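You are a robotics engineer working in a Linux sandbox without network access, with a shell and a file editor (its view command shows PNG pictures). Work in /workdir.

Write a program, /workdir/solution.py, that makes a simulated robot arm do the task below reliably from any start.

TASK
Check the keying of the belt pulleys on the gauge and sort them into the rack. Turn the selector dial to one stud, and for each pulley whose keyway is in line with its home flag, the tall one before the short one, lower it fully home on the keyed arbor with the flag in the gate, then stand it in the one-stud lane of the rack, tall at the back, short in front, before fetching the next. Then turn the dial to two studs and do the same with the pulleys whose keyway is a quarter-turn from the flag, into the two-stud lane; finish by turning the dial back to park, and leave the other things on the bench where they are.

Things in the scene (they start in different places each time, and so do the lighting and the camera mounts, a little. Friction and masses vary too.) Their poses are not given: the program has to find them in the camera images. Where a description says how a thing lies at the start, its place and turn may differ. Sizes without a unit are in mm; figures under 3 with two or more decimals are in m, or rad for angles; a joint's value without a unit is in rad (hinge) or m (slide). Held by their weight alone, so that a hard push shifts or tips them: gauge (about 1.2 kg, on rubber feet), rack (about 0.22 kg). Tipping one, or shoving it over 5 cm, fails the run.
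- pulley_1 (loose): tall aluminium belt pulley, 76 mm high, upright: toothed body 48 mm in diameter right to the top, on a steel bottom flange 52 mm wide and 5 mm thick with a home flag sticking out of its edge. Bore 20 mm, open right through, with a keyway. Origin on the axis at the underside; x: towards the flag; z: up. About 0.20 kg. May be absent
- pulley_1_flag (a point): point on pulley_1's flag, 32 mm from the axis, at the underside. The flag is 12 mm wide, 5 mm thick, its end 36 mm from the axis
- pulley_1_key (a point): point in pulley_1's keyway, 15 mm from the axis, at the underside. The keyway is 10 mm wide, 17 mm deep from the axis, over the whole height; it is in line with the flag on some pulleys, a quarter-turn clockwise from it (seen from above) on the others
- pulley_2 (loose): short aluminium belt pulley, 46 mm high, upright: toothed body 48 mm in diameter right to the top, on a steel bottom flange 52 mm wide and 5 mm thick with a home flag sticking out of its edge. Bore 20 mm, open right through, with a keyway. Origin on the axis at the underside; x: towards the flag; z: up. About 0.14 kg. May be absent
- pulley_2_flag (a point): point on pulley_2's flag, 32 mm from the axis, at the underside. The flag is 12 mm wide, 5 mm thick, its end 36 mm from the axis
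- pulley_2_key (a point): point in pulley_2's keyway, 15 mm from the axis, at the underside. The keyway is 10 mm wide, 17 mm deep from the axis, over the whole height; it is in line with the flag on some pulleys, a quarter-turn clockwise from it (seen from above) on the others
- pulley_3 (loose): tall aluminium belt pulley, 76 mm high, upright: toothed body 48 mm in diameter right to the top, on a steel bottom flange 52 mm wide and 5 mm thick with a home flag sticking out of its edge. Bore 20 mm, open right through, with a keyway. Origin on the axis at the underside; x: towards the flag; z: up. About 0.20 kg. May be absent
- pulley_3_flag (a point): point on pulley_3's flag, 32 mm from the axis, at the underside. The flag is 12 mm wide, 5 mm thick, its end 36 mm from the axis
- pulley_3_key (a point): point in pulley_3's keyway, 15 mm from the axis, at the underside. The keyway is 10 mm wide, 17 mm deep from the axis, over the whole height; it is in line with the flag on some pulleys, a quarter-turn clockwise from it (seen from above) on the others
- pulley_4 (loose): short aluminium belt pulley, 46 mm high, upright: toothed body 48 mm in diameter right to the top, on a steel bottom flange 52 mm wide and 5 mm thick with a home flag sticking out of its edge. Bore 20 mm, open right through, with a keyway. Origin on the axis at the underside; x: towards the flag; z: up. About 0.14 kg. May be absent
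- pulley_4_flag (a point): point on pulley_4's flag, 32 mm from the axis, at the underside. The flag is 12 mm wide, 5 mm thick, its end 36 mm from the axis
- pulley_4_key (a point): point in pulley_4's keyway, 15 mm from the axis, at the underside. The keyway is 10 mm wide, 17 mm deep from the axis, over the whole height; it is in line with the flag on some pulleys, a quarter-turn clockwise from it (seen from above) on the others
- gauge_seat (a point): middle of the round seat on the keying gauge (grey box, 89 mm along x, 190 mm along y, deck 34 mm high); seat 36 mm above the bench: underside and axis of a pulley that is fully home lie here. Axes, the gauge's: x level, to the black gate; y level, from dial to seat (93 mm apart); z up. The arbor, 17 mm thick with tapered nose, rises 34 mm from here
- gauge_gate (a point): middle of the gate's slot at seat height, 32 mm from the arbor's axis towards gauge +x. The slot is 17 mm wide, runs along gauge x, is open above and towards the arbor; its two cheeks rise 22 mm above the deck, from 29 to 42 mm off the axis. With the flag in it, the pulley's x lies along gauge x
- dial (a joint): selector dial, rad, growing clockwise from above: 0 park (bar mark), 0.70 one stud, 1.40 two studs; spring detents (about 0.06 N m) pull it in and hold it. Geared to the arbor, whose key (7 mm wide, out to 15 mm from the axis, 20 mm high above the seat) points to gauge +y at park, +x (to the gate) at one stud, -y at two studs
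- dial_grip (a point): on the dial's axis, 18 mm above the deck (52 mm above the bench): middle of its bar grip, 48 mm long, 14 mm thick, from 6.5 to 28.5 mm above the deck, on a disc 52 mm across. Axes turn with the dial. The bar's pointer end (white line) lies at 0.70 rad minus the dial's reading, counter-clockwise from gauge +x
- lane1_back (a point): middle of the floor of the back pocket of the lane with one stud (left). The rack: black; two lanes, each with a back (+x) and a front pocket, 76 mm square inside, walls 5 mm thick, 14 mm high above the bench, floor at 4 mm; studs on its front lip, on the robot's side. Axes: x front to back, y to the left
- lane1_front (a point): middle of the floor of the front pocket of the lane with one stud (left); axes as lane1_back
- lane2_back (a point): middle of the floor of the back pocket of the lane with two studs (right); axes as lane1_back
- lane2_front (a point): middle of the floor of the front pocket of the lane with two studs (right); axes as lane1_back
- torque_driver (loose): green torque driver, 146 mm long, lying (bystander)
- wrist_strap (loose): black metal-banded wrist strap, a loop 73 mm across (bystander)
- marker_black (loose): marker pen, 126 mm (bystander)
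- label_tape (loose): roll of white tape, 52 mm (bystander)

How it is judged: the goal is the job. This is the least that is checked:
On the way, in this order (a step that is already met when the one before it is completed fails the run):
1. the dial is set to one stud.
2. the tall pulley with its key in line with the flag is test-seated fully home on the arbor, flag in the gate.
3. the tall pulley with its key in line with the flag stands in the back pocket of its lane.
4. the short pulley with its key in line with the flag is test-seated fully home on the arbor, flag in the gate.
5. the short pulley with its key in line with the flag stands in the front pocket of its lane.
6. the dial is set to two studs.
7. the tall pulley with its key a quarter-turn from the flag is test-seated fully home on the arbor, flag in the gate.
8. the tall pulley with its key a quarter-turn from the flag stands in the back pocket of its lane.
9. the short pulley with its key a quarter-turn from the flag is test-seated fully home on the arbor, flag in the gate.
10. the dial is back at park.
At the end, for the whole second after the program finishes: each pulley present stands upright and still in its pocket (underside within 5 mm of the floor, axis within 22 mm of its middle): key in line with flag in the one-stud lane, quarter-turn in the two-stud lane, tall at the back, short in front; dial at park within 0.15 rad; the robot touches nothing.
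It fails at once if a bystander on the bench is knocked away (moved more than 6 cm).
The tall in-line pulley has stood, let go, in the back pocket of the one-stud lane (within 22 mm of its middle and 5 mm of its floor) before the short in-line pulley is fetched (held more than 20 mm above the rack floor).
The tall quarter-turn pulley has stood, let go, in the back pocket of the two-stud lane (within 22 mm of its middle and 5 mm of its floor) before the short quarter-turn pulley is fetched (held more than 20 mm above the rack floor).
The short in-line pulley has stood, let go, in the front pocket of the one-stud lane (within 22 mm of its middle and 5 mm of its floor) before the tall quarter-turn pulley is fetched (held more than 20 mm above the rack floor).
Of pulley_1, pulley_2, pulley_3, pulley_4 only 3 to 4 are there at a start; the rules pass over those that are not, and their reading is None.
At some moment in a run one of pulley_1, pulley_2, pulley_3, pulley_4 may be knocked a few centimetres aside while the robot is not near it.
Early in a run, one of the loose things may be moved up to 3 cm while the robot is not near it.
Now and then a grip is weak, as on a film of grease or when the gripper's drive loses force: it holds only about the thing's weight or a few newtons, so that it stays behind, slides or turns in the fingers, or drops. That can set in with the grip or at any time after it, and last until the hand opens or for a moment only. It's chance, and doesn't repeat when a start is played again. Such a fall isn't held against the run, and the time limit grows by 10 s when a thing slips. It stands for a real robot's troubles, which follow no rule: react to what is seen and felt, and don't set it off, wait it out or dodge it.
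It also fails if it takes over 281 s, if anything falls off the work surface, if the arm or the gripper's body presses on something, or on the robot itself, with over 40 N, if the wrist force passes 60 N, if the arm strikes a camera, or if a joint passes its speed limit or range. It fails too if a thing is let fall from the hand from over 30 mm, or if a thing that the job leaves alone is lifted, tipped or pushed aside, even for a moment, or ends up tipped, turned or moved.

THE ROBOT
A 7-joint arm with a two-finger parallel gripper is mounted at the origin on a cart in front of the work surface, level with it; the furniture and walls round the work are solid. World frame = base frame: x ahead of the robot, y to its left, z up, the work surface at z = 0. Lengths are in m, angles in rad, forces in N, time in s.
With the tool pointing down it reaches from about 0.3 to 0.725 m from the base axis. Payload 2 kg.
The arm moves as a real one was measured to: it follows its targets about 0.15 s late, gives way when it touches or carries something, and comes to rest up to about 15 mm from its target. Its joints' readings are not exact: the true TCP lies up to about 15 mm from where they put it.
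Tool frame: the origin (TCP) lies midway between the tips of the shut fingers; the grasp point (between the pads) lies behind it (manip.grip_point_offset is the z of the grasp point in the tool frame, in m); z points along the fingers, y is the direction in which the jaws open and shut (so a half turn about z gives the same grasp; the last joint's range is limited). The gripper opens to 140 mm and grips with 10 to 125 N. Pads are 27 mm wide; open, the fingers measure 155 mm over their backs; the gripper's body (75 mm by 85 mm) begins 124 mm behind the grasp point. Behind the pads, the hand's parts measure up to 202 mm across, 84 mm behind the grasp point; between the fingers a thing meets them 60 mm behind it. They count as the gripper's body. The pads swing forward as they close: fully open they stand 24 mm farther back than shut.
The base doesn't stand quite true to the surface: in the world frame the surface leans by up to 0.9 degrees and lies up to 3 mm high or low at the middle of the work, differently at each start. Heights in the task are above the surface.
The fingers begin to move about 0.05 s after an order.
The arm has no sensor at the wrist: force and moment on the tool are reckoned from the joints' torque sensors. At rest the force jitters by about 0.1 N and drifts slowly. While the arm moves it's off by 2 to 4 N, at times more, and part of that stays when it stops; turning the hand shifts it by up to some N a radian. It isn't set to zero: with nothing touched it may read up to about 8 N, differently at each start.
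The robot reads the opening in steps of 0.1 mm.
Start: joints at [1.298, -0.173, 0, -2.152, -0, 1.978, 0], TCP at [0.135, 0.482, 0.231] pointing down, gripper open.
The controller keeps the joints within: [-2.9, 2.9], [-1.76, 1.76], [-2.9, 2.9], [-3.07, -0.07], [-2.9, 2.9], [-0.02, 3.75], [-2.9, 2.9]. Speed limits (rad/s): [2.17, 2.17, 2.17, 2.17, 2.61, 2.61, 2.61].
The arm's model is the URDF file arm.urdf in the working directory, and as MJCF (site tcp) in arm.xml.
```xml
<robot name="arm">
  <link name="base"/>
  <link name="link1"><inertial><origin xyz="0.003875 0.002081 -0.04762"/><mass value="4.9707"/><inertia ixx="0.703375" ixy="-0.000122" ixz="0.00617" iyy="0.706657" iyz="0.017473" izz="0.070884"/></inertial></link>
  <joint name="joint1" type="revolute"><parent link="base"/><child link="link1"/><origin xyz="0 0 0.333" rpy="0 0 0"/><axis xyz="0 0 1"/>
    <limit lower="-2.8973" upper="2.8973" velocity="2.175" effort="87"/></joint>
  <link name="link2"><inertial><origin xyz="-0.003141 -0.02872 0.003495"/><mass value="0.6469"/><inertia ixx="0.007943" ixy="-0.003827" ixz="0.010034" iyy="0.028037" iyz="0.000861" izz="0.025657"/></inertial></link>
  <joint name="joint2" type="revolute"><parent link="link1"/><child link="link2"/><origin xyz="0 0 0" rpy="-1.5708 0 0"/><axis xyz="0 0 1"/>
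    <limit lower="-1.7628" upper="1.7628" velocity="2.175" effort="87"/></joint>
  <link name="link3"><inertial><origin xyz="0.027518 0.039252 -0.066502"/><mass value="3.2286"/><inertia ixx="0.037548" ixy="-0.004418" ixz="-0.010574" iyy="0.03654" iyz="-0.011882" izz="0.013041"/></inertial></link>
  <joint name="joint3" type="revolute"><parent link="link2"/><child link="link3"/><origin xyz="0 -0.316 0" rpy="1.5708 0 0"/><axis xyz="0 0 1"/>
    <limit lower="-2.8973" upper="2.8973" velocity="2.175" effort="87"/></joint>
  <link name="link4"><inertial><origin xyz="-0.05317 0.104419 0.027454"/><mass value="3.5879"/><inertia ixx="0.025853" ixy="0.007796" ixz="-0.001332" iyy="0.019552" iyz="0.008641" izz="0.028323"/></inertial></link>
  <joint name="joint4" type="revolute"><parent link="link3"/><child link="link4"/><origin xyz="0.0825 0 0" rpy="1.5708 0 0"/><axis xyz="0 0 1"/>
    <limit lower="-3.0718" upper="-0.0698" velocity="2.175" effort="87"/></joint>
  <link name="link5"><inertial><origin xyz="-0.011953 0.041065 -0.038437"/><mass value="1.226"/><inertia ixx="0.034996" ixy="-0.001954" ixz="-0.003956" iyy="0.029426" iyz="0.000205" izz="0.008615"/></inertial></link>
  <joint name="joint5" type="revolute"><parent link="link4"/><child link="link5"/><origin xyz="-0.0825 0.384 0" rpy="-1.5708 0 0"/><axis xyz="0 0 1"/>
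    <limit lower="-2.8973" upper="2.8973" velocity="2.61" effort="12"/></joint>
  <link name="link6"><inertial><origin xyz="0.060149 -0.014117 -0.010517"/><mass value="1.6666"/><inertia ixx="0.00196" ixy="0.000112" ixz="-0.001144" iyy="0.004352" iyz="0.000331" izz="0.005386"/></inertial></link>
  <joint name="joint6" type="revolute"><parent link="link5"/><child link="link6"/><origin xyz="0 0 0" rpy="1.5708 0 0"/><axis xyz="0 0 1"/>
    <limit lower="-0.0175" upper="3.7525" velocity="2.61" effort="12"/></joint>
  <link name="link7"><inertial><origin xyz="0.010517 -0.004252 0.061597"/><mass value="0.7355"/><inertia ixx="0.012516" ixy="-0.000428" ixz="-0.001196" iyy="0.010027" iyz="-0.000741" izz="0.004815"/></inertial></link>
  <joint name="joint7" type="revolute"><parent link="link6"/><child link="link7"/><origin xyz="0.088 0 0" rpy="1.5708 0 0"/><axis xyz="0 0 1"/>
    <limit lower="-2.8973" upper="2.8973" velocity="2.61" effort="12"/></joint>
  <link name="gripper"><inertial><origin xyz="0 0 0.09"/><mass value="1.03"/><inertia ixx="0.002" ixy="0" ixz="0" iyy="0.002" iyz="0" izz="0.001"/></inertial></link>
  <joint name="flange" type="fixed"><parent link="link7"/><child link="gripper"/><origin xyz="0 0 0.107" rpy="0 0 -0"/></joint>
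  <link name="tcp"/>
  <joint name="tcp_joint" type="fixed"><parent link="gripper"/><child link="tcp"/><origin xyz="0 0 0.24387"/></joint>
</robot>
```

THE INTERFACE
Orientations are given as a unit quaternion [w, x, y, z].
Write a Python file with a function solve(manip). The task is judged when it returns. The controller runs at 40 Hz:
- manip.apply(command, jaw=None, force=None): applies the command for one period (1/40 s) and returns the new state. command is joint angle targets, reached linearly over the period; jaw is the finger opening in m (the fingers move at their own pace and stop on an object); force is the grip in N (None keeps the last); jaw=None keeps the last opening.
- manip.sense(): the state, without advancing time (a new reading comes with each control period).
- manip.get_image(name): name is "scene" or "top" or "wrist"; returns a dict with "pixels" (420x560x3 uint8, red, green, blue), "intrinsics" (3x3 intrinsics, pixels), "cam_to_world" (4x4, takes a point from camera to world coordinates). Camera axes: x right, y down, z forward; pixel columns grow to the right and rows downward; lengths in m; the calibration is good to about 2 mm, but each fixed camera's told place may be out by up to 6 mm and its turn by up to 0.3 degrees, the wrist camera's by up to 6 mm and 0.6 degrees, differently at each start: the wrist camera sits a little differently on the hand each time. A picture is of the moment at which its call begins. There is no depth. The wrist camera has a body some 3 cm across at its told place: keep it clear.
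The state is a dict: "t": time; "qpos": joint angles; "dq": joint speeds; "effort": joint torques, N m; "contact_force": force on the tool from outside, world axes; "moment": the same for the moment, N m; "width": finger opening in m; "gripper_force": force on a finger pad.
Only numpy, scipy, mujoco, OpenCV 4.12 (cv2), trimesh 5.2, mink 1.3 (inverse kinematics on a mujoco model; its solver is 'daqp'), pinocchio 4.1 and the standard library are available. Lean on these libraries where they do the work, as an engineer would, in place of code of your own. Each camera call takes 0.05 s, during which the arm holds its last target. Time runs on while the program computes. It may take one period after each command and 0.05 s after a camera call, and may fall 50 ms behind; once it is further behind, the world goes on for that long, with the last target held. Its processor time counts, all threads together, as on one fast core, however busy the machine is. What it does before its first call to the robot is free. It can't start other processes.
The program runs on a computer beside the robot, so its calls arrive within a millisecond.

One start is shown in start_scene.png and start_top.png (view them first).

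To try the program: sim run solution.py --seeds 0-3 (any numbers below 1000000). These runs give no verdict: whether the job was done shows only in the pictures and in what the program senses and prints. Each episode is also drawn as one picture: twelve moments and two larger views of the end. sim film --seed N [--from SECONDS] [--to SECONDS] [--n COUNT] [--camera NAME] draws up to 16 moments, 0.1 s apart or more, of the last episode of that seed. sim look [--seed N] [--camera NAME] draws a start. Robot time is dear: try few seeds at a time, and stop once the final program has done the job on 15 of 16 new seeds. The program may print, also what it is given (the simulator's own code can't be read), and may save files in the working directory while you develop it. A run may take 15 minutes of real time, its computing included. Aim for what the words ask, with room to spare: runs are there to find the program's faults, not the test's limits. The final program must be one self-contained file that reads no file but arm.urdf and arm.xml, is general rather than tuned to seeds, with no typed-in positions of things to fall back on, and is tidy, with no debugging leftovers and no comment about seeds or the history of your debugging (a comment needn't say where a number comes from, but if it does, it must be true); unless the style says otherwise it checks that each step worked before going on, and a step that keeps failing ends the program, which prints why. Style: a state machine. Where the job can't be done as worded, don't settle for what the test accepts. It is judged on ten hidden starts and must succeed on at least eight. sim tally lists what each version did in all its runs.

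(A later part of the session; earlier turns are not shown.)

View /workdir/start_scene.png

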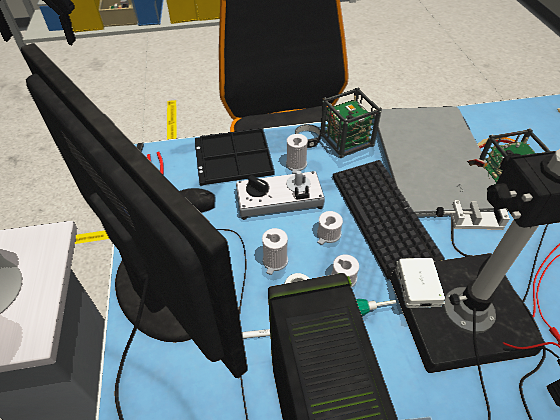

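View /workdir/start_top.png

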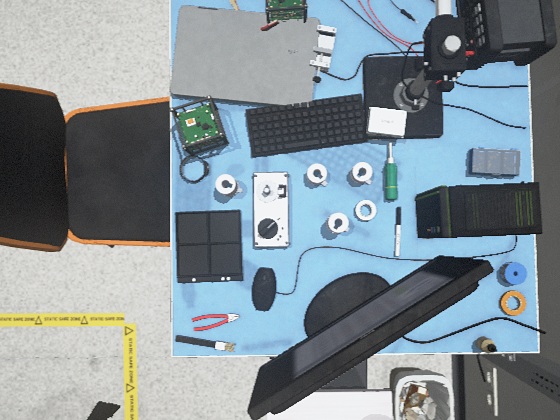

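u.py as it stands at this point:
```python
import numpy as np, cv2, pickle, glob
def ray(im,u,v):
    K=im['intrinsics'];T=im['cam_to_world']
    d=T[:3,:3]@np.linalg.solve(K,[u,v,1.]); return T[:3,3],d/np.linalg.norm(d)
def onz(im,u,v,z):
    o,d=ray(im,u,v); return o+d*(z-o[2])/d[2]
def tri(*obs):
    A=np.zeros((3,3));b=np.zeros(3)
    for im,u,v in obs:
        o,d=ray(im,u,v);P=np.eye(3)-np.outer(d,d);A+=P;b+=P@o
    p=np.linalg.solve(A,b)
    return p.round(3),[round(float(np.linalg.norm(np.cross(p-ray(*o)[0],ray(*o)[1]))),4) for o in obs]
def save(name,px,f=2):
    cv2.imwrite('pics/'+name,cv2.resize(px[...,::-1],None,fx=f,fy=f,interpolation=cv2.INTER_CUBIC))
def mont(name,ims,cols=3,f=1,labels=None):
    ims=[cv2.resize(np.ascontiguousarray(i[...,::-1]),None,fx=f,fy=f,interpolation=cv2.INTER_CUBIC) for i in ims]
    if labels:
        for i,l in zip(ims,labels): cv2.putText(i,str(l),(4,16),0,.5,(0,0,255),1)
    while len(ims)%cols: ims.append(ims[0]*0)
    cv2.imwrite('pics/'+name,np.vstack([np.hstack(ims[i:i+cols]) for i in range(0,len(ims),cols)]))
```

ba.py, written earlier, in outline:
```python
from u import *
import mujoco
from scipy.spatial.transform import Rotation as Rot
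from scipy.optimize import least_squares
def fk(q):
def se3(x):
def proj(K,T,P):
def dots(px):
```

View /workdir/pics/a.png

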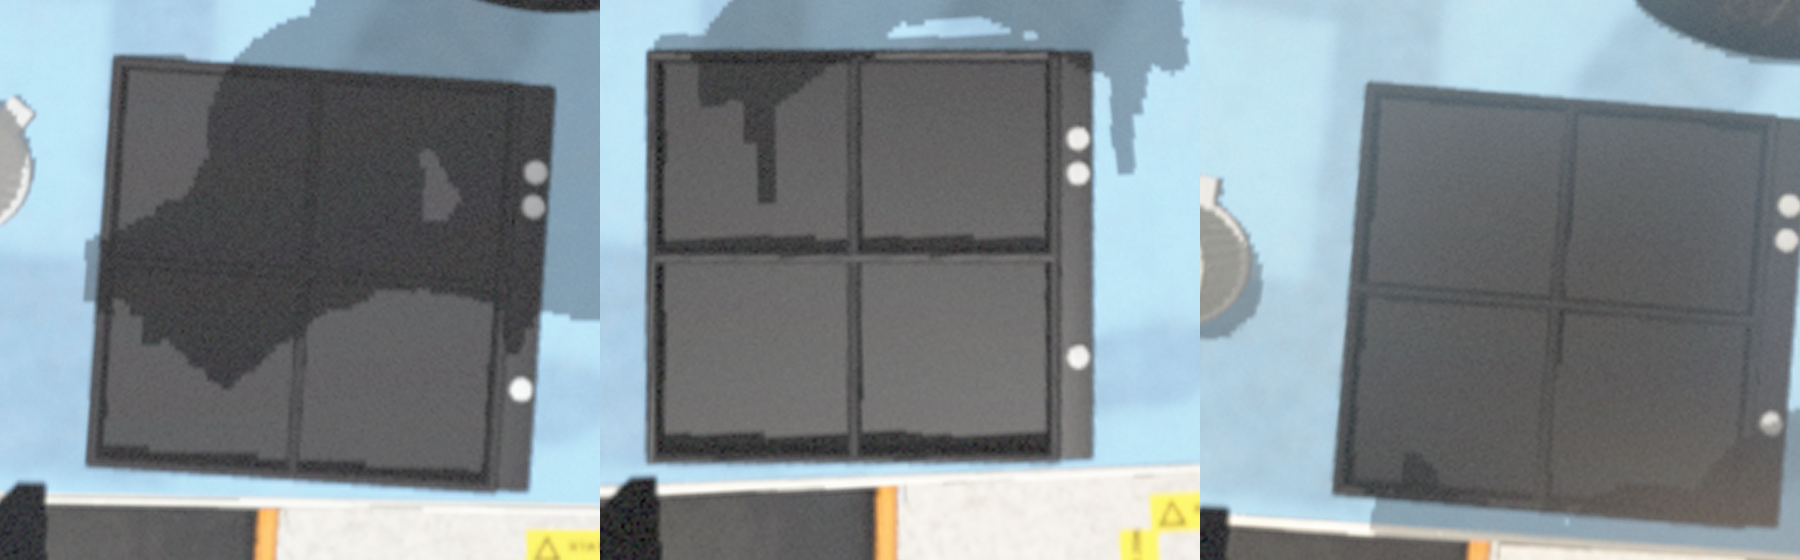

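```bash
cd /workdir; cat > part_geo.py <<'E'
"""Check the keying of the belt pulleys on the gauge and sort them into the rack.

The overhead camera gives a first map of the bench. The wrist camera then calibrates
the arm on the gauge's screws and studs, which also fixes the "bench frame" used from
there on: the base frame, levelled so that the bench is z = 0. Every target is measured
again from just above before it is touched. The job itself is the state machine `Job`.
"""
from collections import deque
from dataclasses import dataclass
from itertools import permutations

import cv2
import mink
import mujoco
import numpy as np
from scipy.optimize import least_squares
from scipy.spatial.transform import Rotation

MM = 1e-3
DT = 1 / 40

# Pulleys
TALL, SHORT = 76 * MM, 46 * MM
BODY_R, FLANGE_R, FLANGE_H = 24 * MM, 26 * MM, 5 * MM

# Gauge; its frame is on the bench below the arbor, with x towards the gate
DECK_Z, SEAT_Z, ARBOR_Z, BAR_Z = 34 * MM, 36 * MM, 70 * MM, 62.5 * MM
DIAL_Y = -93 * MM
DECK_X_SPAN, DECK_Y_SPAN = (-33 * MM, 51 * MM), (-137 * MM, 47 * MM)
GAUGE_DOTS = MM * np.array([  # four screws and three studs, measured in wrist pictures
    [-28.6, -130.0, 34.5], [-28.6, 40.0, 34.5], [46.4, -130.0, 34.5], [46.4, 40.0, 34.5],
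    [37.0, -93.0, 34.5], [31.5, -112.9, 34.5], [25.3, -120.2, 34.5]])
PARK, ONE_STUD, TWO_STUDS = 0.0, 0.70, 1.40

# Rack; its frame is on the bench where the four pockets meet
RACK_HALF, RACK_LIP, RACK_WALL_Z, RACK_FLOOR_Z = 83.5 * MM, 14 * MM, 14 * MM, 4 * MM
POCKET_OFFSET = 40.5 * MM


# ---------------------------------------------------------------------- geometry

def pose(position, yaw=0.0):
    """Upright 4x4 pose."""
    return twist(np.r_[position, 0, 0, yaw])


def twist(x):
    """4x4 pose from a translation and a rotation vector."""
    T = np.eye(4)
    T[:3, 3] = x[:3]
    T[:3, :3] = Rotation.from_rotvec(x[3:]).as_matrix()
    return T


def hand_pose(position, yaw):
    """Tool pose pointing down, its x axis at `yaw`. The camera is on the -x side."""
    return pose(position, yaw) @ np.diag([1.0, -1.0, -1.0, 1.0])


def transform(T, points):
    return np.asarray(points) @ T[:3, :3].T + T[:3, 3]


def yaw_of(T):
    return np.arctan2(T[1, 0], T[0, 0])


def tilt_of(T):
    return np.arccos(min(1.0, abs(T[2, 2])))


def wrap(angle):
    return (angle + np.pi) % (2 * np.pi) - np.pi


def gap(a, b):
    """Level distance between two poses."""
    return np.linalg.norm(a[:2, 3] - b[:2, 3])


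# ---------------------------------------------------------------------- outlines
# An outline is an array (n, 2, 3): edge points, and unit normals from bright to dark.

def arc(centre, radius, z, bright_inside, start=0.0, stop=2 * np.pi, spacing=2 * MM):
    n = max(4, round((stop - start) * radius / spacing))
    angles = start + (np.arange(n) + 0.5) * (stop - start) / n
    out = np.c_[np.cos(angles), np.sin(angles), np.zeros(n)]
    return np.stack([np.r_[centre, z] + radius * out, out if bright_inside else -out], 1)


def polyline(corners, z, bright_inside, spacing=1.5 * MM):
    """Outline along corners given counter-clockwise, stopping short of each corner."""
    pieces = []
    for a, b in zip(np.array(corners[:-1]), np.array(corners[1:])):
        length = np.linalg.norm(b - a)
        along = (b - a) / length
        steps = np.linspace(1.2 * MM, length - 1.2 * MM, round(length / spacing))
        points = np.c_[a + steps[:, None] * along, np.full(len(steps), z)]
        normal = np.array([along[1], -along[0], 0]) * (1 if bright_inside else -1)
        pieces.append(np.stack([points, np.broadcast_to(normal, points.shape)], 1))
    return np.concatenate(pieces)


def rectangle(x, y, z, bright_inside):
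    corners = [(x[0], y[0]), (x[1], y[0]), (x[1], y[1]), (x[0], y[1]), (x[0], y[0])]
    return polyline(corners, z, bright_inside, spacing=5 * MM)


def moved(T, outline):
    return np.stack([transform(T, outline[:, 0]), outline[:, 1] @ T[:3, :3].T], 1)


def ring_outline(height):
    return np.concatenate([arc((0, 0), BODY_R, height, True),
                           arc((0, 0), 10 * MM, height, False, spacing=1.2 * MM)])


def keyway_outline(height):
    return polyline(MM * np.array([(9, -5), (17, -5), (17, 5), (9, 5)]), height, False)


def top_outline(height, quarter):
    """The pulley's top face, in the pulley's frame."""
    bore = arc((0, 0), 10 * MM, height, False, 0.6, 2 * np.pi - 0.6, 1.5 * MM)
    hole = np.concatenate([bore, keyway_outline(height)])
    return np.concatenate([arc((0, 0), BODY_R, height, True),
                           moved(pose([0, 0, 0], -np.pi / 2 * quarter), hole)])


def in_sight(outline, height, eye):
    """What a camera at `eye` (pulley frame) sees of an outline of the flange."""
    outline = outline.copy()
    facing = np.sum((eye - outline[:, 0]) * outline[:, 1], 1) > 0
    outline[facing, 0, 2] = 0  # a wall turned to the camera ends at its lower edge
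    foot = outline[:, 0]
    run = (eye - foot)[:, :2] * ((height - foot[:, 2]) / (eye[2] - foot[:, 2]))[:, None]
    nearest = np.clip(-np.sum(foot[:, :2] * run, 1) / np.sum(run ** 2, 1), 0, 1)
    return outline[np.linalg.norm(foot[:, :2] + nearest[:, None] * run, axis=1) > BODY_R + MM]


FLAG = polyline(MM * np.array([(26, -6), (36, -6), (36, 6), (26, 6)]), FLANGE_H, True)
FLANGE = arc((0, 0), FLANGE_R, FLANGE_H, True, 0.35, 2 * np.pi - 0.35)
DECK = np.concatenate([rectangle(DECK_X_SPAN, DECK_Y_SPAN, DECK_Z, True),
                       arc((0, DIAL_Y), 26 * MM, DECK_Z, False)])
RACK = np.concatenate(
    [rectangle((-RACK_HALF - RACK_LIP, RACK_HALF), (-RACK_HALF, RACK_HALF), RACK_WALL_Z, False)]
    + [arc((-90 * MM, y * MM), 5 * MM, RACK_WALL_Z, True, spacing=3 * MM)
       for y in (40.5, -33.5, -47.5)])


# ---------------------------------------------------------------------- vision

class View:
    """One picture, with the pose of the camera that took it."""

    def __init__(self, image, camera, joints=None):
        self.K, self.camera, self.joints = image["intrinsics"], camera, joints
        rgb = image["pixels"].astype(np.float32)
        red, blue = rgb[..., 0], rgb[..., 2]
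        self.grey = rgb.mean(2)
        self.bench = blue > 1.25 * red + 5
        # The mix of red and blue in which the blue bench is black, lit or shaded.
        mix = np.median(red[self.bench] / (blue - red)[self.bench]) if self.bench.any() else 0
        self.metal = red - min(mix, 1.8) * (blue - red)

    def project(self, points, camera=None):
        camera = self.camera if camera is None else camera
        local = (points - camera[:3, 3]) @ camera[:3, :3]
        return local[..., :2] / local[..., 2:] * np.diag(self.K)[:2] + self.K[:2, 2]

    def eye_in(self, T):
        return transform(np.linalg.inv(T), self.camera[:3, 3])

    def pixel_size(self, z):
        return (self.camera[2, 3] - z) / self.K[0, 0]

    @staticmethod
    def sample(channel, pixels):
        pixels = np.atleast_3d(pixels).astype(np.float32)
        return cv2.remap(channel, pixels, None, cv2.INTER_LINEAR, borderMode=cv2.BORDER_REPLICATE)

    def search(self, channel, outline, centre, reach, yaws=(0.0,), z=0.0, count=1):
        """Best (score, pose) matches of a level outline within `reach` of `centre`.

        Only the direction of the brightness gradient counts, so shade does no harm.
        """
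        plane = z + outline[0, 0, 2]
        step = self.pixel_size(plane)
        size = int(np.linalg.norm(outline[:, 0, :2], axis=1).max() / step) + 2
        half = int(reach / step) + 1
        axis = step * np.arange(-half - size, half + size + 1)
        x, y = np.meshgrid(centre[0] + axis, centre[1] + axis)
        plan = self.sample(channel, self.project(np.dstack([x, y, np.full_like(x, plane)])))
        plan = cv2.GaussianBlur(plan, (0, 0), 0.7)
        fall = -np.dstack(np.gradient(plan)[::-1])
        fall /= np.linalg.norm(fall, axis=2, keepdims=True) + 2.5

        scores = []
        for yaw in yaws:
            turned = moved(pose([0, 0, 0], yaw), outline)
            cells = np.round(turned[:, 0, :2] / step).astype(int) + size
            kernel = np.zeros((2 * size + 1, 2 * size + 1, 2), np.float32)
            np.add.at(kernel, (cells[:, 1], cells[:, 0]), turned[:, 1, :2] / len(outline))
            scores.append(cv2.matchTemplate(fall, kernel, cv2.TM_CCORR))
        best, best_yaw = np.max(scores, 0), np.argmax(scores, 0)

        matches = []
        for _ in range(count):
            row, col = np.unravel_index(best.argmax(), best.shape)
            where = [centre[0] + (col - half) * step, centre[1] + (row - half) * step, z]
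            matches.append((best[row, col], pose(where, yaws[best_yaw[row, col]])))
            cv2.circle(best, (int(col), int(row)), int(30 * MM / step), -1, -1)
        return matches

    def edges(self, channel, outline, reach):
        """Nearest matching edge for each point of a placed outline.

        Returns pixels, pixel normals and the edge's offset along them (nan if none).
        """
        pixels = self.project(outline[:, 0])
        tangent = self.project(outline[:, 0] + MM * np.cross([0, 0, 1], outline[:, 1])) - pixels
        tangent /= np.linalg.norm(tangent, axis=1, keepdims=True)
        normal = np.c_[-tangent[:, 1], tangent[:, 0]]
        offsets = np.arange(-reach - 1.5, reach + 1.6, 0.25)
        line = pixels[:, None] + offsets[:, None] * normal[:, None]
        profile = np.mean([self.sample(channel, line + k * tangent[:, None]) for k in (-1, 0, 1)], 0)
        fall = -np.gradient(cv2.GaussianBlur(profile, (9, 1), 2), 0.25, axis=1)
        peak = (fall > 2) & (fall >= np.roll(fall, 1, 1)) & (fall >= np.roll(fall, -1, 1))
        merit = np.where(peak & (abs(offsets) <= reach),
                         np.sqrt(abs(fall)) * np.exp(-(offsets / reach) ** 2), 0)
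        return pixels, normal, np.where(merit.any(1), offsets[merit.argmax(1)], np.nan)

    def agreement(self, channel, outline):
        """Share of a placed outline that lies on an edge of the picture."""
        if len(outline) == 0:
            return 0.0
        offset = self.edges(channel, outline, 2.0)[2]
        return np.nansum(np.exp(-(offset / 1.2) ** 2)) / len(outline)

    def refine(self, channel, outline, guess, spread):
        """Fit a pose to the edges; `spread` is the guess's standard error, axis by axis."""
        spread = np.asarray(spread)
        x = np.zeros(6)
        for reach in (4.0, 2.5, 1.5):
            pixels, normal, offset = self.edges(
                channel, moved(guess @ twist(x * spread), outline), reach)
            seen = np.isfinite(offset)
            target = pixels[seen] + offset[seen, None] * normal[seen]

            def misfit(x):
                fitted = self.project(transform(guess @ twist(x * spread), outline[seen, 0]))
                return np.r_[np.sum((fitted - target) * normal[seen], 1), 0.5 * x]

            x = least_squares(misfit, x, loss="soft_l1", f_scale=0.4, max_nfev=8).x
        fitted = guess @ twist(x * spread)
        return self.agreement(channel, moved(fitted, outline)), fitted

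    def dots(self):
        """Pixel centres of the small, round, dark spots."""
        disc = cv2.getStructuringElement(cv2.MORPH_ELLIPSE, (13, 13))
        ground = cv2.morphologyEx(self.grey, cv2.MORPH_CLOSE, disc)
        dark = (1 - self.grey / np.maximum(ground, 1)) * (ground > 70)
        centres = []
        for level in (0.2, 0.35):
            _, labels, boxes, _ = cv2.connectedComponentsWithStats(
                np.uint8(dark > level), connectivity=4)
            for label, (x, y, w, h, area) in enumerate(boxes):
                if 9 <= area <= 90 and max(w, h) <= 1.5 * min(w, h) and area > 0.6 * w * h:
                    box = np.s_[y:y + h, x:x + w]
                    weight = np.minimum(dark[box] - level, 0.2) * (labels[box] == label)
                    rows, cols = np.mgrid[box]
                    centre = np.average([cols.ravel(), rows.ravel()], 1, weight.ravel())
                    if all(abs(centre - other).max() > 2 for other in centres):
                        centres.append(centre)
        return np.reshape(centres, (-1, 2))


def match_gauge_dots(view, gauge, reach):
    """Gauge dots (points, pixels) seen within `reach` pixels of where they are expected."""
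    expected, dots = view.project(transform(gauge, GAUGE_DOTS)), view.dots()
    offsets = dots[None] - expected[:, None]
    best = GAUGE_DOTS[:0], dots[:0]
    for shift in offsets[np.linalg.norm(offsets, axis=2) < reach]:
        distance = np.linalg.norm(offsets - shift, axis=2)
        near = distance.min(1) < 2.5
        if near.sum() > len(best[0]):
            best = GAUGE_DOTS[near], dots[distance.argmin(1)[near]]
    return best


def track_gauge(view, gauge):
    """The gauge's pose from its dots, or None if too few are seen."""
    points, pixels = match_gauge_dots(view, gauge, 8)
    if len(points) < 4:
        gauge = fit_deck(view, gauge, z_spread=MM)[1]
        points, pixels = match_gauge_dots(view, gauge, 5)
    if len(points) < 3:
        return None
    spread = np.array([2 * MM, 2 * MM, 0.3 * MM, 0, 0, 0.01])

    def misfit(x):
        fitted = view.project(transform(gauge @ twist(x * spread), points))
        return np.r_[(fitted - pixels).ravel(), 0.15 * x]

    return gauge @ twist(least_squares(misfit, np.zeros(6), loss="soft_l1", f_scale=0.2).x * spread)


def fit_deck(view, gauge, z_spread):
    """(agreement, pose) of the gauge from the outline of its deck and dial."""
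    yaws = yaw_of(gauge) + np.arange(-4, 5) * 0.03
    guess = view.search(view.metal, DECK, gauge[:2, 3], 40 * MM, yaws, gauge[2, 3])[0][1]
    return view.refine(view.metal, DECK, guess, [3 * MM, 3 * MM, z_spread, 0, 0, 0.03])


def fit_rack(view, rack, reach, yaws):
    guess = view.search(view.grey, RACK, rack[:2, 3], reach, yaws)[0][1]
    return view.refine(view.grey, RACK, guess, [3 * MM, 3 * MM, 0, 0, 0, 0.03])


def read_dial(view, gauge):
    """The dial's reading from its white line, or None if the line is not seen."""
    readings = np.arange(-0.5, 1.9, 0.01)
    along = np.exp(1j * (ONE_STUD - readings))[:, None]
    strips = []
    for side in (0, -3.5 * MM, 3.5 * MM):
        spot = along * (np.linspace(8, 20, 10) * MM + 1j * side) + 1j * DIAL_Y
        points = transform(gauge, np.dstack([spot.real, spot.imag, np.full(spot.shape, BAR_Z)]))
        strips.append(view.sample(view.grey, view.project(points)))
    ridge = np.clip(strips[0] - np.maximum(strips[1], strips[2]), -20, 120).mean(1)
    return np.mean(readings[ridge > 0.8 * ridge.max()]) if ridge.max() > 12 else None


def fit_ring(view, height, centre, reach, z=0.0, count=1):
    """(agreement, pose) of each likely top face; the poses' yaw means nothing."""
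    ring = ring_outline(height)
    return [view.refine(view.metal, ring, guess, [3 * MM, 3 * MM, 0, 0, 0, 0])
            for _, guess in view.search(view.metal, ring, centre, reach, z=z, count=count)]


TURNS = np.arange(72) * 2 * np.pi / 72


def turn_scores(view, place, height):
    """How well the keyway, and the flag, fit the picture at each of TURNS."""
    keyway, flag = [], []
    for turn in TURNS:
        T = pose(place[:3, 3], turn)
        keyway.append(view.agreement(view.metal, moved(T, keyway_outline(height))))
        seen = in_sight(FLAG, height, view.eye_in(T))
        flag.append(view.agreement(view.metal, moved(T, seen)) * len(seen) / len(FLAG))
    return np.array(keyway), np.array(flag)


def fit_pulley(view, pulley, guess, spread):
    """(agreement, pose) of a pulley of known kind, from its top face, flange and flag."""
    foot = in_sight(np.concatenate([FLAG, FLANGE]), pulley.height, view.eye_in(guess))
    outline = np.concatenate([top_outline(pulley.height, pulley.quarter), foot])
    return view.refine(view.metal, outline, guess, spread)
E
cat > t4.py <<'E'
import time
from part_geo import *
from u import mont, pickle, glob
import ba
x=least_squares(lambda x:ba.model(x,1,0)[0],np.zeros(24+19*len(ba.runs)),x_scale=1e-3,loss='cauchy',f_scale=.2).x
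def draw(im,v,ol,c=(255,0,0),f=2):
    for p in v.project(ol[:,0]): cv2.circle(im,(int((p[0]+.5)*f*16-8),int((p[1]+.5)*f*16-8)),10,c,-1,shift=4)
up=lambda p,f=2:cv2.resize(p,None,fx=f,fy=f,interpolation=cv2.INTER_CUBIC)
if __name__=='__main__':
 o=[]
 for n,f in enumerate(sorted(glob.glob('d/p2_*'))):
    d=pickle.load(open(f,'rb'));top=[i for i in d['ims'] if i['cam']=='top'][0]
    v=View(top,top['cam_to_world']);t=time.time()
    g=v.search(v.metal,DECK,(.55,0.05),.35,np.arange(63)*.1,count=2);print('gauge',[(round(s,2),T[:2,3],yaw_of(T)) for s,T in g],time.time()-t)
    r=v.search(v.grey,RACK,(.55,0.05),.35,np.arange(-15,16)*.05,count=2);print('rack',[(round(s,2),T[:2,3],yaw_of(T)) for s,T in r],time.time()-t)
    P=fit_ring(v,.061,(.55,.05),.35,count=9);print([(round(float(s),2),T[:2,3]) for s,T in P],time.time()-t)
    print([round(float(s),2) for s,T in v.search(v.metal,ring_outline(.061),(.55,.05),.35,count=9)])
    im=up(top['pixels']);draw(im,v,moved(g[0][1],DECK));draw(im,v,moved(r[0][1],RACK))
    for s,T in P: draw(im,v,moved(T,ring_outline(.061)))
    o.append(im[100:700,300:900])
    K,X,obs,G=ba.runs[n];y=x[24+19*n:24+19*n+19];Tg=ba.se3(G+y[:6])@pose([.0008,0,-.0345]);Xc=X@ba.se3(y[6:12])
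    B=pose([*Tg[:2,3],0],yaw_of(Tg))@np.linalg.inv(Tg);Tg=B@Tg
    for im in d['ims']:
        if im['name']=='start':continue
        v=View(im,B@ba.fk(im['s']['qpos']+y[12:])@Xc);t=time.time();tg=track_gauge(v,Tg)
        print(im['name'],len(match_gauge_dots(v,Tg,8)[0]),None if tg is None else ((tg-Tg)[:3,3]*1e3,round((yaw_of(tg)-yaw_of(Tg))*1e3,1)),read_dial(v,Tg),round(time.time()-t,2),end=' | ')
        s,T=fit_deck(v,Tg,.005);print(round(s,2),(T-Tg)[:3,3]*1e3)
        if im['name'] in('rack','g6','g7'):
            s,T=fit_rack(v,r[0][1],.04,yaw_of(r[0][1])+np.arange(-3,4)*.03);print('   rack',round(s,2),T[:2,3]*1e3,yaw_of(T))
        if im['name'] in('g9','g2','g6'):
          for s,T in P[:6]:
            if not (np.abs(v.project(T[:3,3]+[0,0,.06])-[280,170])<[250,140]).all():continue
            t=time.time();fits=[(*fit_ring(v,h,T[:2,3],.04)[0],h) for h in (TALL,SHORT)];s,T,h=max(fits,key=lambda a:a[0])
            k,fl=turn_scores(v,T,h);a=(k+fl).max();b=(np.roll(k,18)+fl).max()
            print('   P',T[:2,3]*1e3,[round(float(a[0]),2) for a in fits],'key',k.max().round(2),k.argmax()*5,'flag',fl.max().round(2),fl.argmax()*5,a.round(2),b.round(2),round(time.time()-t,2))
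 mont('a.png',o,3)
E
python t4.py
```

View /workdir/pics/a.png

```text
g0 7; g1 7; g2 7; g3 7; g4 7; g5 7; g6 6; g7 6; g8 7; g9 2; 
g0 6; g1 6; g2 6; g3 6; g4 4; g5 5; g6 6; g7 4; g8 6; g9 2; 
g0 5; g1 7; g2 6; g3 6; g4 6; g5 7; g6 6; g7 5; g8 5; g9 2; 
gauge [(np.float32(0.92), array([0.65, 0.14]), np.float64(-1.5831853071795863)), (np.float32(0.63), array([0.56, 0.12]), np.float64(1.6))] 0.625281810760498
rack [(np.float32(0.9), array([0.51, 0.3 ]), np.float64(-0.049999999999999996)), (np.float32(0.44), array([0.8 , 0.11]), np.float64(0.09999999999999999))] 0.9068503379821777
[(0.53, array([ 0.57, -0.08])), (0.85, array([0.65, 0.26])), (0.7, array([0.62, 0.03])), (0.88, array([ 0.7 , -0.09])), (0.85, array([0.72, 0.02])), (0.43, array([0.55, 0.4 ])), (0.42, array([0.53, 0.11])), (0.59, array([0.82, 0.33])), (0.62, array([0.39, 0.16]))] 1.0311293601989746
[0.95, 0.93, 0.92, 0.92, 0.92, 0.47, 0.43, 0.43, 0.42]
rack 2 None None 0.12 | 0.45 [-0.06  0.42 -0.23]
   rack 0.52 [505.36 301.3 ] -0.04958093271952308
g0 7 (array([0.04, 0.16, 0.08]), np.float64(2.0)) 0.015000000000000457 0.02 | 0.79 [-0.49  0.6   0.78]
g1 7 (array([ 0.08, -0.07,  0.27]), np.float64(0.2)) 0.0050000000000004485 0.02 | 0.86 [-0.35  0.4   0.04]
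g2 7 (array([-0.06,  0.1 ,  0.06]), np.float64(1.3)) 0.015000000000000457 0.02 | 0.84 [ 0.26 -0.06  0.1 ]
   P [645.21 261.81] [0.51, 0.62] key 0.73 45 flag 0.63 230 1.04 1.19 0.08
   P [618.23  26.36] [0.49, 0.61] key 0.78 250 flag 0.64 240 1.3 0.94 0.07
g3 7 (array([-0.  ,  0.12,  0.01]), np.float64(1.3)) 0.015000000000000457 0.02 | 0.71 [-0.59  0.27 -0.55]
g4 7 (array([0.02, 0.13, 0.11]), np.float64(1.5)) 0.015000000000000457 0.02 | 0.87 [-0.24  0.33  0.37]
g5 7 (array([ 0.02,  0.09, -0.06]), np.float64(0.5)) 0.015000000000000457 0.02 | 0.9 [-0.24  0.28  1.11]
g6 6 (array([-0.07,  0.26, -0.05]), np.float64(2.5)) 0.020000000000000462 0.02 | 0.76 [-1.14  0.64 -1.16]
   rack 0.32 [510.12 294.13] -0.0789172760022055
   P [618.81  26.01] [0.42, 0.77] key 0.81 250 flag 0.37 20 0.89 1.09 0.08
   P [711.26  21.62] [0.72, 0.28] key 0.86 185 flag 0.41 75 1.05 0.86 0.08
g7 6 (array([-0.  ,  0.17, -0.  ]), np.float64(1.4)) 0.020000000000000462 0.02 | 0.87 [-0.14  0.51 -0.36]
   rack 0.32 [545.31 291.5 ] -0.12453075646555083
g8 7 (array([-0.02,  0.11,  0.06]), np.float64(1.1)) 0.020000000000000462 0.02 | 0.88 [-0.23  0.74 -0.05]
g9 1 None 0.010000000000000453 0.11 | 0.66 [-1.24  2.04 -3.44]
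   P [577.21 -82.62] [0.43, 0.58] key 0.6 200 flag 0.38 285 0.72 0.84 0.08
   P [618.87  26.18] [0.44, 0.82] key 0.83 250 flag 0.85 250 1.68 1.23 0.08
   P [692.66 -83.87] [0.78, 0.26] key 0.89 260 flag 0.41 85 1.23 0.89 0.07
   P [711.4   21.38] [0.81, 0.31] key 0.8 190 flag 0.61 275 1.06 1.35 0.07
gauge [(np.float32(0.92), array([0.65, 0.15]), np.float64(-1.5831853071795863)), (np.float32(0.63), array([0.56, 0.13]), np.float64(1.4999999999999998))] 0.5466594696044922
rack [(np.float32(0.9), array([0.53, 0.3 ]), np.float64(-0.049999999999999996)), (np.float32(0.41), array([0.53, 0.38]), np.float64(0.0))] 0.7815971374511719
[(0.93, array([0.67, 0.24])), (0.52, array([ 0.6 , -0.09])), (0.86, array([0.59, 0.  ])), (0.88, array([0.68, 0.03])), (0.92, array([ 0.71, -0.06])), (0.58, array([0.86, 0.33])), (0.67, array([0.68, 0.21])), (0.41, array([0.53, 0.12])), (0.65, array([0.39, 0.16]))] 0.8806760311126709
[0.93, 0.93, 0.92, 0.92, 0.92, 0.52, 0.48, 0.45, 0.43]
rack 2 None None 0.1 | 0.56 [ 0.61 -0.22 -0.11]
   rack 0.7 [529.4  297.17] -0.045209705497028845
g0 6 (array([0.01, 0.17, 0.08]), np.float64(2.4)) 0.010000000000000453 0.02 | 0.76 [-0.38  0.71  0.64]
g1 5 (array([ 0.01,  0.19, -0.02]), np.float64(1.4)) 0.0050000000000004485 0.02 | 0.84 [-0.21  0.49  0.12]
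g2 6 (array([-0.05,  0.07,  0.1 ]), np.float64(0.8)) 0.015000000000000457 0.02 | 0.76 [ 0.16  0.18 -0.17]
   P [590.09 -82.23] [0.34, 0.61] key 0.47 210 flag 0.51 105 0.78 0.67 0.07
   P [585.01  -1.64] [0.85, 0.37] key 0.72 240 flag 0.56 25 1.18 0.81 0.07
g3 6 (array([-0.01,  0.07, -0.12]), np.float64(1.6)) 0.015000000000000457 0.02 | 0.7 [-0.29  0.5   0.56]
g4 4 (array([-0.05,  0.13, -0.08]), np.float64(1.4)) 0.0050000000000004485 0.02 | 0.83 [-0.21  0.53  0.34]
g5 5 (array([ 0.01,  0.08, -0.09]), np.float64(1.3)) 0.010000000000000453 0.02 | 0.91 [-0.19  0.29  1.29]
g6 6 (array([-0.  ,  0.26,  0.03]), np.float64(2.1)) 0.0050000000000004485 0.02 | 0.73 [-1.25  1.1  -1.78]
   rack 0.43 [531.01 291.9 ] -0.05340305546963589
   P [585.98  -2.11] [0.79, 0.36] key 0.76 235 flag 0.52 50 0.82 0.84 0.08
   P [674.35  21.66] [0.31, 0.8] key 0.89 300 flag 0.49 160 1.26 1.16 0.07
g7 4 (array([0.04, 0.15, 0.03]), np.float64(2.3)) 0.0050000000000004485 0.02 | 0.83 [-0.1   0.66 -0.39]
   rack 0.41 [548.18 290.27] -0.031249248851372514
g8 6 (array([0.03, 0.17, 0.05]), np.float64(1.1)) 0.015000000000000457 0.02 | 0.88 [-0.18  0.82  0.08]
g9 2 None None 0.1 | 0.7 [-0.65  1.62 -2.48]
   P [600.8 -98.5] [0.37, 0.65] key 0.65 145 flag 0.37 355 0.74 0.79 0.07
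   P [585.79  -2.47] [0.88, 0.31] key 0.75 235 flag 0.87 235 1.62 1.11 0.06
   P [674.1   21.82] [0.36, 0.94] key 0.94 300 flag 0.92 300 1.85 1.16 0.07
   P [704.18 -64.21] [0.85, 0.34] key 0.84 195 flag 0.41 200 1.01 1.1 0.07
gauge [(np.float32(0.93), array([0.66, 0.15]), np.float64(-1.4831853071795857)), (np.float32(0.67), array([0.57, 0.12]), np.float64(1.6))] 0.5239694118499756
rack [(np.float32(0.92), array([0.49, 0.31]), np.float64(0.0)), (np.float32(0.43), array([0.41, 0.31]), np.float64(-0.049999999999999996))] 0.7706151008605957
[(0.53, array([ 0.59, -0.09])), (0.91, array([ 0.7 , -0.07])), (0.94, array([0.7 , 0.03])), (0.89, array([ 0.58, -0.01])), (0.92, array([0.64, 0.3 ])), (0.63, array([0.39, 0.17])), (0.46, array([0.3 , 0.32])), (0.57, array([0.85, 0.33])), (0.49, array([ 0.88, -0.23]))] 0.8722043037414551
[0.94, 0.93, 0.92, 0.92, 0.91, 0.45, 0.44, 0.44, 0.43]
rack 1 None None 0.1 | 0.45 [ 0.37 -1.07 -0.55]
   rack 0.74 [492.75 292.16] -0.02259928543356737
g0 5 (array([ 0.04,  0.12, -0.11]), np.float64(-0.5)) 0.020000000000000462 0.02 | 0.79 [-0.31  0.15  0.15]
g1 7 (array([-0.07,  0.3 ,  0.01]), np.float64(2.5)) 0.015000000000000457 0.02 | 0.89 [-0.05  0.04 -0.24]
g2 6 (array([-0.01, -0.08,  0.16]), np.float64(0.2)) 0.010000000000000453 0.02 | 0.88 [ 0.48 -0.29 -0.44]
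   P [577.64 -21.28] [0.77, 0.22] key 0.89 140 flag 0.57 15 0.95 1.27 0.07
   P [644.48 283.77] [0.44, 0.63] key 0.54 10 flag 0.43 260 0.6 0.76 0.07
g3 6 (array([-0.06,  0.04, -0.21]), np.float64(1.5)) 0.010000000000000453 0.02 | 0.71 [-0.08  0.16  1.08]
g4 7 (array([-0.01,  0.12,  0.05]), np.float64(1.8)) 0.020000000000000462 0.02 | 0.88 [ 0.01  0.07 -0.25]
g5 5 (array([ 0.13, -0.03, -0.09]), np.float64(-0.6)) 0.020000000000000462 0.02 | 0.92 [ 0.03 -0.18  0.65]
g6 6 (array([0.01, 0.  , 0.06]), np.float64(0.6)) 0.025000000000000466 0.02 | 0.79 [-0.14  0.01  0.82]
   rack 0.45 [496.53 286.06] -0.021481412261454117
   P [701.4   10.76] [0.3, 0.88] key 0.82 225 flag 0.45 160 1.08 0.82 0.08
   P [578.3  -21.68] [0.7, 0.25] key 0.73 140 flag 0.5 15 0.87 0.73 0.08
g7 6 (array([ 0.01,  0.11, -0.16]), np.float64(0.7)) 0.010000000000000453 0.02 | 0.89 [ 0.26  0.2  -0.72]
   rack 0.42 [492.01 286.42] -0.023869037218349452
g8 5 (array([ 0.01,  0.09, -0.18]), np.float64(-0.1)) 0.020000000000000462 0.02 | 0.89 [ 0.23 -0.59 -0.03]
g9 1 None 0.025000000000000466 0.12 | 0.56 [-0.07 -0.75  0.47]
   P [ 601.3  -101.17] [0.4, 0.72] key 0.28 75 flag 0.51 355 0.68 0.69 0.08
   P [701.95 -82.3 ] [0.88, 0.26] key 0.85 280 flag 0.44 85 0.95 0.85 0.08
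   P [701.07  10.31] [0.4, 0.9] key 0.86 220 flag 0.73 315 1.15 1.56 0.08
   P [578.23 -22.4 ] [0.87, 0.31] key 0.95 140 flag 0.61 230 0.95 1.56 0.07
```

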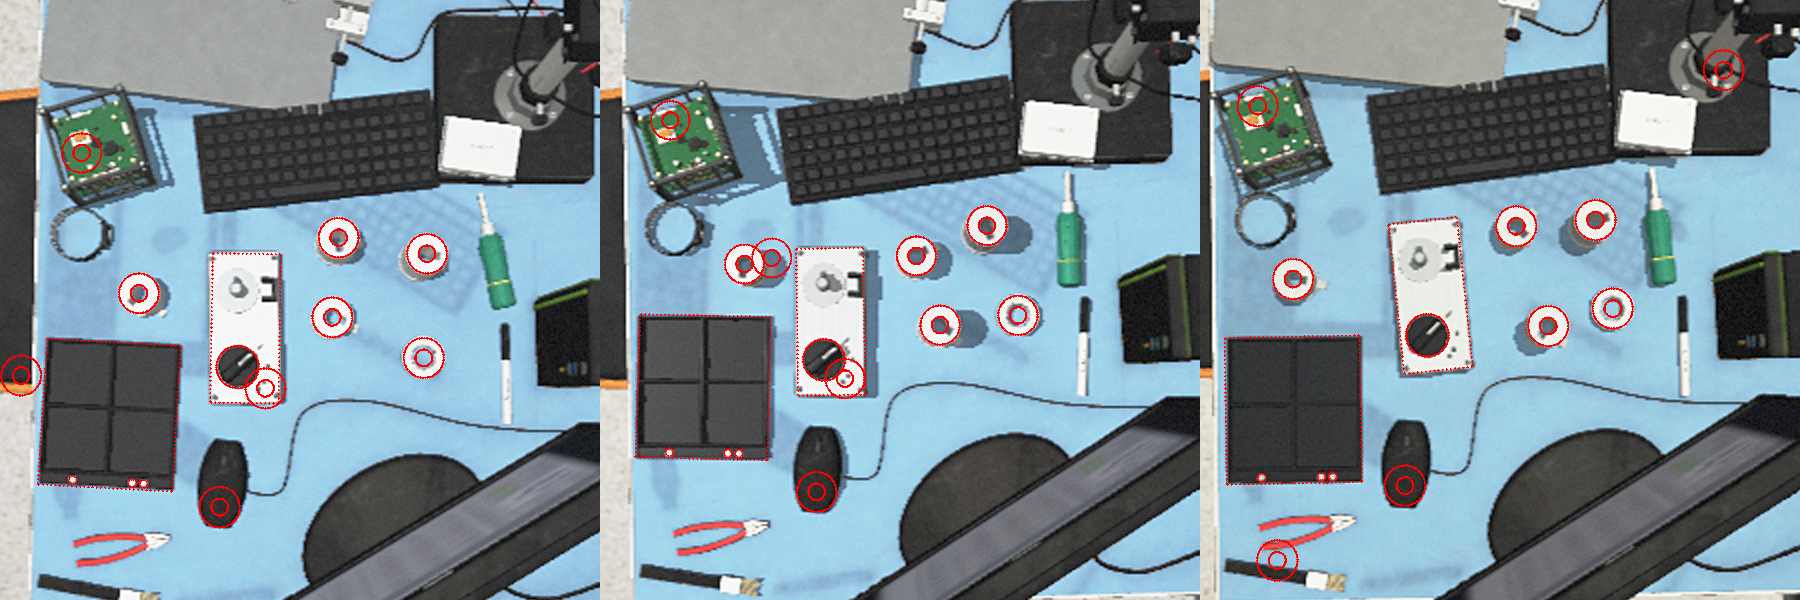

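```bash
cd /workdir; python - <<'E'
s=open('part_geo.py').read()
s=s.replace('''    def refine(self, channel''','''    def support(self, channel, outline, faint):
        """Like `agreement`, but signed, so that noise and stray edges average to nothing.

        Brightness steps well under `faint` count for little.
        """
        pixels, normal, tangent = self.axes(outline)
        steps = np.array([-1.5, -0.75, 0.75, 1.5])[:, None]
        fall, drift = (self.sample(channel, pixels[:, None] + steps * axis[:, None])
                       @ [0.5, 0.5, -0.5, -0.5] for axis in (normal, tangent))
        return fall / (np.hypot(fall, 2 * drift) + faint)

    def refine(self, channel''')
s=s.replace('''    def edges(self, channel, outline, reach):''','''    def axes(self, outline):
        """Pixels of a placed outline, and its normals and tangents in the picture."""
        pixels = self.project(outline[:, 0])
        tangent = self.project(outline[:, 0] + MM * np.cross([0, 0, 1], outline[:, 1])) - pixels
        tangent /= np.linalg.norm(tangent, axis=1, keepdims=True)
        return pixels, np.c_[-tangent[:, 1], tangent[:, 0]], tangent

    def edges(self, channel, outline, reach):''')
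s=s.replace('''        pixels = self.project(outline[:, 0])
        tangent = self.project(outline[:, 0] + MM * np.cross([0, 0, 1], outline[:, 1])) - pixels
        tangent /= np.linalg.norm(tangent, axis=1, keepdims=True)
        normal = np.c_[-tangent[:, 1], tangent[:, 0]]
        offsets''','''        pixels, normal, tangent = self.axes(outline)
        offsets''')
s=s.replace('''        keyway.append(view.agreement(view.metal, moved(T, keyway_outline(height))))
        seen = in_sight(FLAG, height, view.eye_in(T))
        flag.append(view.agreement(view.metal, moved(T, seen)) * len(seen) / len(FLAG))
''','''        keyway.append(view.support(view.metal, moved(T, keyway_outline(height)), 4).mean())
        seen = moved(T, in_sight(FLAG, height, view.eye_in(T)))
        flag.append(view.support(view.metal, seen, 20).sum() / len(FLAG) if len(seen) else 0)
''')
open('part_geo.py','w').write(s)
s=open('t4.py').read()
s=s.replace("print('   rack',round(s,2),T[:2,3]*1e3,yaw_of(T))","print('   rack',round(s,2),T[:2,3]*1e3,yaw_of(T),v.support(v.grey,moved(T,RACK),8).mean(),[round(float(np.nanmedian(e)),2) for e in np.split(v.edges(v.grey,moved(T,RACK),3)[2],[36,69,105,138])])")
s=s.replace("    im=up(top","""    for s,T in P[:5]:
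        k,fl=turn_scores(v,T,.061);print('   P top',T[:2,3]*1e3,'key',k.max().round(2),k.argmax()*5,'flag',fl.max().round(2),fl.argmax()*5,(k+fl).max().round(2),(np.roll(k,18)+fl).max().round(2))
    im=up(top""")
s=s.replace("for a in fits],","for a in fits],[round(float(v.support(v.metal,moved(a[1],ring_outline(a[2])),4).mean()),2) for a in fits],")
open('t4.py','w').write(s)
E
python t4.py | grep '^   '
```

```text
   P top [571.16 -83.04] key 0.57 40 flag 0.36 275 0.84 0.85
   P top [648.41 260.61] key 0.83 140 flag 0.7 230 0.88 1.54
   P top [619.79  26.86] key 0.82 250 flag 0.7 250 1.52 0.95
   P top [697.11 -87.55] key 0.83 260 flag 0.45 250 1.24 1.16
   P top [716.48  19.27] key 0.78 185 flag 0.52 275 0.84 1.3
   rack 0.52 [505.36 301.3 ] -0.04958093271952308 0.8050426061306661 [0.75, 0.75, 1.0, 1.75, -0.75]
   P [645.21 261.81] [0.51, 0.62] [0.33, 0.41] key 0.32 220 flag 0.77 230 0.89 0.83 0.05
   P [618.23  26.36] [0.49, 0.61] [0.32, 0.36] key 0.7 250 flag 0.55 250 1.25 0.7 0.05
   rack 0.32 [510.12 294.13] -0.0789172760022055 0.47489017988659465 [-0.75, 1.12, -1.75, 0.75, -1.0]
   P [618.81  26.01] [0.42, 0.77] [0.56, 0.86] key 0.8 250 flag 0.24 205 0.87 0.8 0.06
   P [711.26  21.62] [0.72, 0.28] [0.89, 0.42] key 0.9 185 flag 0.13 100 0.86 0.9 0.05
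   rack 0.32 [545.31 291.5 ] -0.12453075646555083 0.20956906313941848 [0.5, -0.25, 0.0, 0.25, -0.88]
   P [577.21 -82.62] [0.43, 0.58] [0.59, 0.78] key 0.42 225 flag 0.16 265 0.45 0.47 0.06
   P [618.87  26.18] [0.44, 0.82] [0.67, 0.83] key 0.76 250 flag 0.74 250 1.5 0.81 0.05
   P [692.66 -83.87] [0.78, 0.26] [0.9, 0.41] key 0.91 260 flag 0.28 260 1.2 0.91 0.05
   P [711.4   21.38] [0.81, 0.31] [0.83, 0.48] key 0.57 190 flag 0.67 275 0.78 1.22 0.05
   P top [674.52 241.59] key 0.82 170 flag 0.69 260 0.85 1.51
   P top [600.97 -92.01] key 0.56 35 flag 0.36 275 0.88 0.9
   P top [591.95   3.52] key 0.85 235 flag 0.64 235 1.49 0.83
   P top [677.98  29.76] key 0.79 300 flag 0.48 300 1.27 0.89
   P top [712.66 -58.06] key 0.78 190 flag 0.4 280 0.84 1.18
   rack 0.7 [529.4  297.17] -0.045209705497028845 0.8838655002015796 [0.5, 0.75, 0.75, 1.0, -0.75]
   P [590.09 -82.23] [0.34, 0.61] [0.55, 0.62] key 0.39 90 flag 0.37 35 0.71 0.65 0.05
   P [585.01  -1.64] [0.85, 0.37] [0.85, 0.47] key 0.84 235 flag 0.46 235 1.3 0.84 0.05
   rack 0.43 [531.01 291.9 ] -0.05340305546963589 0.4286200982644911 [-0.75, 0.25, -1.5, 2.0, -1.12]
   P [585.98  -2.11] [0.79, 0.36] [0.84, 0.42] key 0.87 235 flag 0.09 40 0.87 0.88 0.05
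   P [674.35  21.66] [0.31, 0.8] [0.62, 0.88] key 0.89 300 flag 0.32 300 1.21 0.91 0.06
   rack 0.41 [548.18 290.27] -0.031249248851372514 0.24372376427649628 [0.0, -0.25, 0.5, -0.12, -0.38]
   P [600.8 -98.5] [0.37, 0.65] [0.52, 0.75] key 0.43 145 flag 0.21 210 0.59 0.5 0.06
   P [585.79  -2.47] [0.88, 0.31] [0.89, 0.48] key 0.84 235 flag 0.71 235 1.55 0.89 0.05
   P [674.1   21.82] [0.36, 0.94] [0.46, 0.9] key 0.91 300 flag 0.76 300 1.67 1.01 0.06
   P [704.18 -64.21] [0.85, 0.34] [0.87, 0.52] key 0.67 195 flag 0.22 285 0.67 0.89 0.05
   P top [594.79 -86.65] key 0.55 125 flag 0.35 295 0.81 0.88
   P top [701.49 -68.25] key 0.83 285 flag 0.38 275 1.17 0.96
   P top [695.77  27.14] key 0.84 225 flag 0.43 315 0.75 1.27
   P top [575.34  -8.74] key 0.83 140 flag 0.66 230 0.74 1.49
   P top [637.42 295.66] key 0.87 260 flag 0.64 260 1.51 0.82
   rack 0.74 [492.75 292.16] -0.02259928543356737 0.8651898256972498 [0.25, 0.75, 0.5, 1.0, -0.75]
   P [577.64 -21.28] [0.77, 0.22] [0.73, 0.47] key 0.92 140 flag 0.47 235 0.86 1.37 0.06
   P [644.48 283.77] [0.44, 0.63] [0.38, 0.45] key 0.26 40 flag 0.66 260 0.54 0.76 0.06
   rack 0.45 [496.53 286.06] -0.021481412261454117 0.37270415966802856 [0.0, 0.0, -2.75, 0.25, 0.0]
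   P [701.4   10.76] [0.3, 0.88] [0.49, 0.9] key 0.9 225 flag 0.21 15 0.93 0.9 0.06
   P [578.3  -21.68] [0.7, 0.25] [0.71, 0.38] key 0.91 140 flag 0.13 30 0.92 0.91 0.06
   rack 0.42 [492.01 286.42] -0.023869037218349452 0.33204447964975486 [-0.25, 0.0, -2.75, 2.25, 0.5]
   P [ 601.3  -101.17] [0.4, 0.72] [0.53, 0.74] key 0.12 175 flag 0.2 280 0.16 0.27 0.06
   P [701.95 -82.3 ] [0.88, 0.26] [0.88, 0.49] key 0.92 280 flag 0.15 280 1.07 0.92 0.06
   P [701.07  10.31] [0.4, 0.9] [0.55, 0.89] key 0.92 220 flag 0.71 315 0.9 1.63 0.06
   P [578.23 -22.4 ] [0.87, 0.31] [0.88, 0.49] key 0.94 140 flag 0.56 230 0.94 1.49 0.05
```

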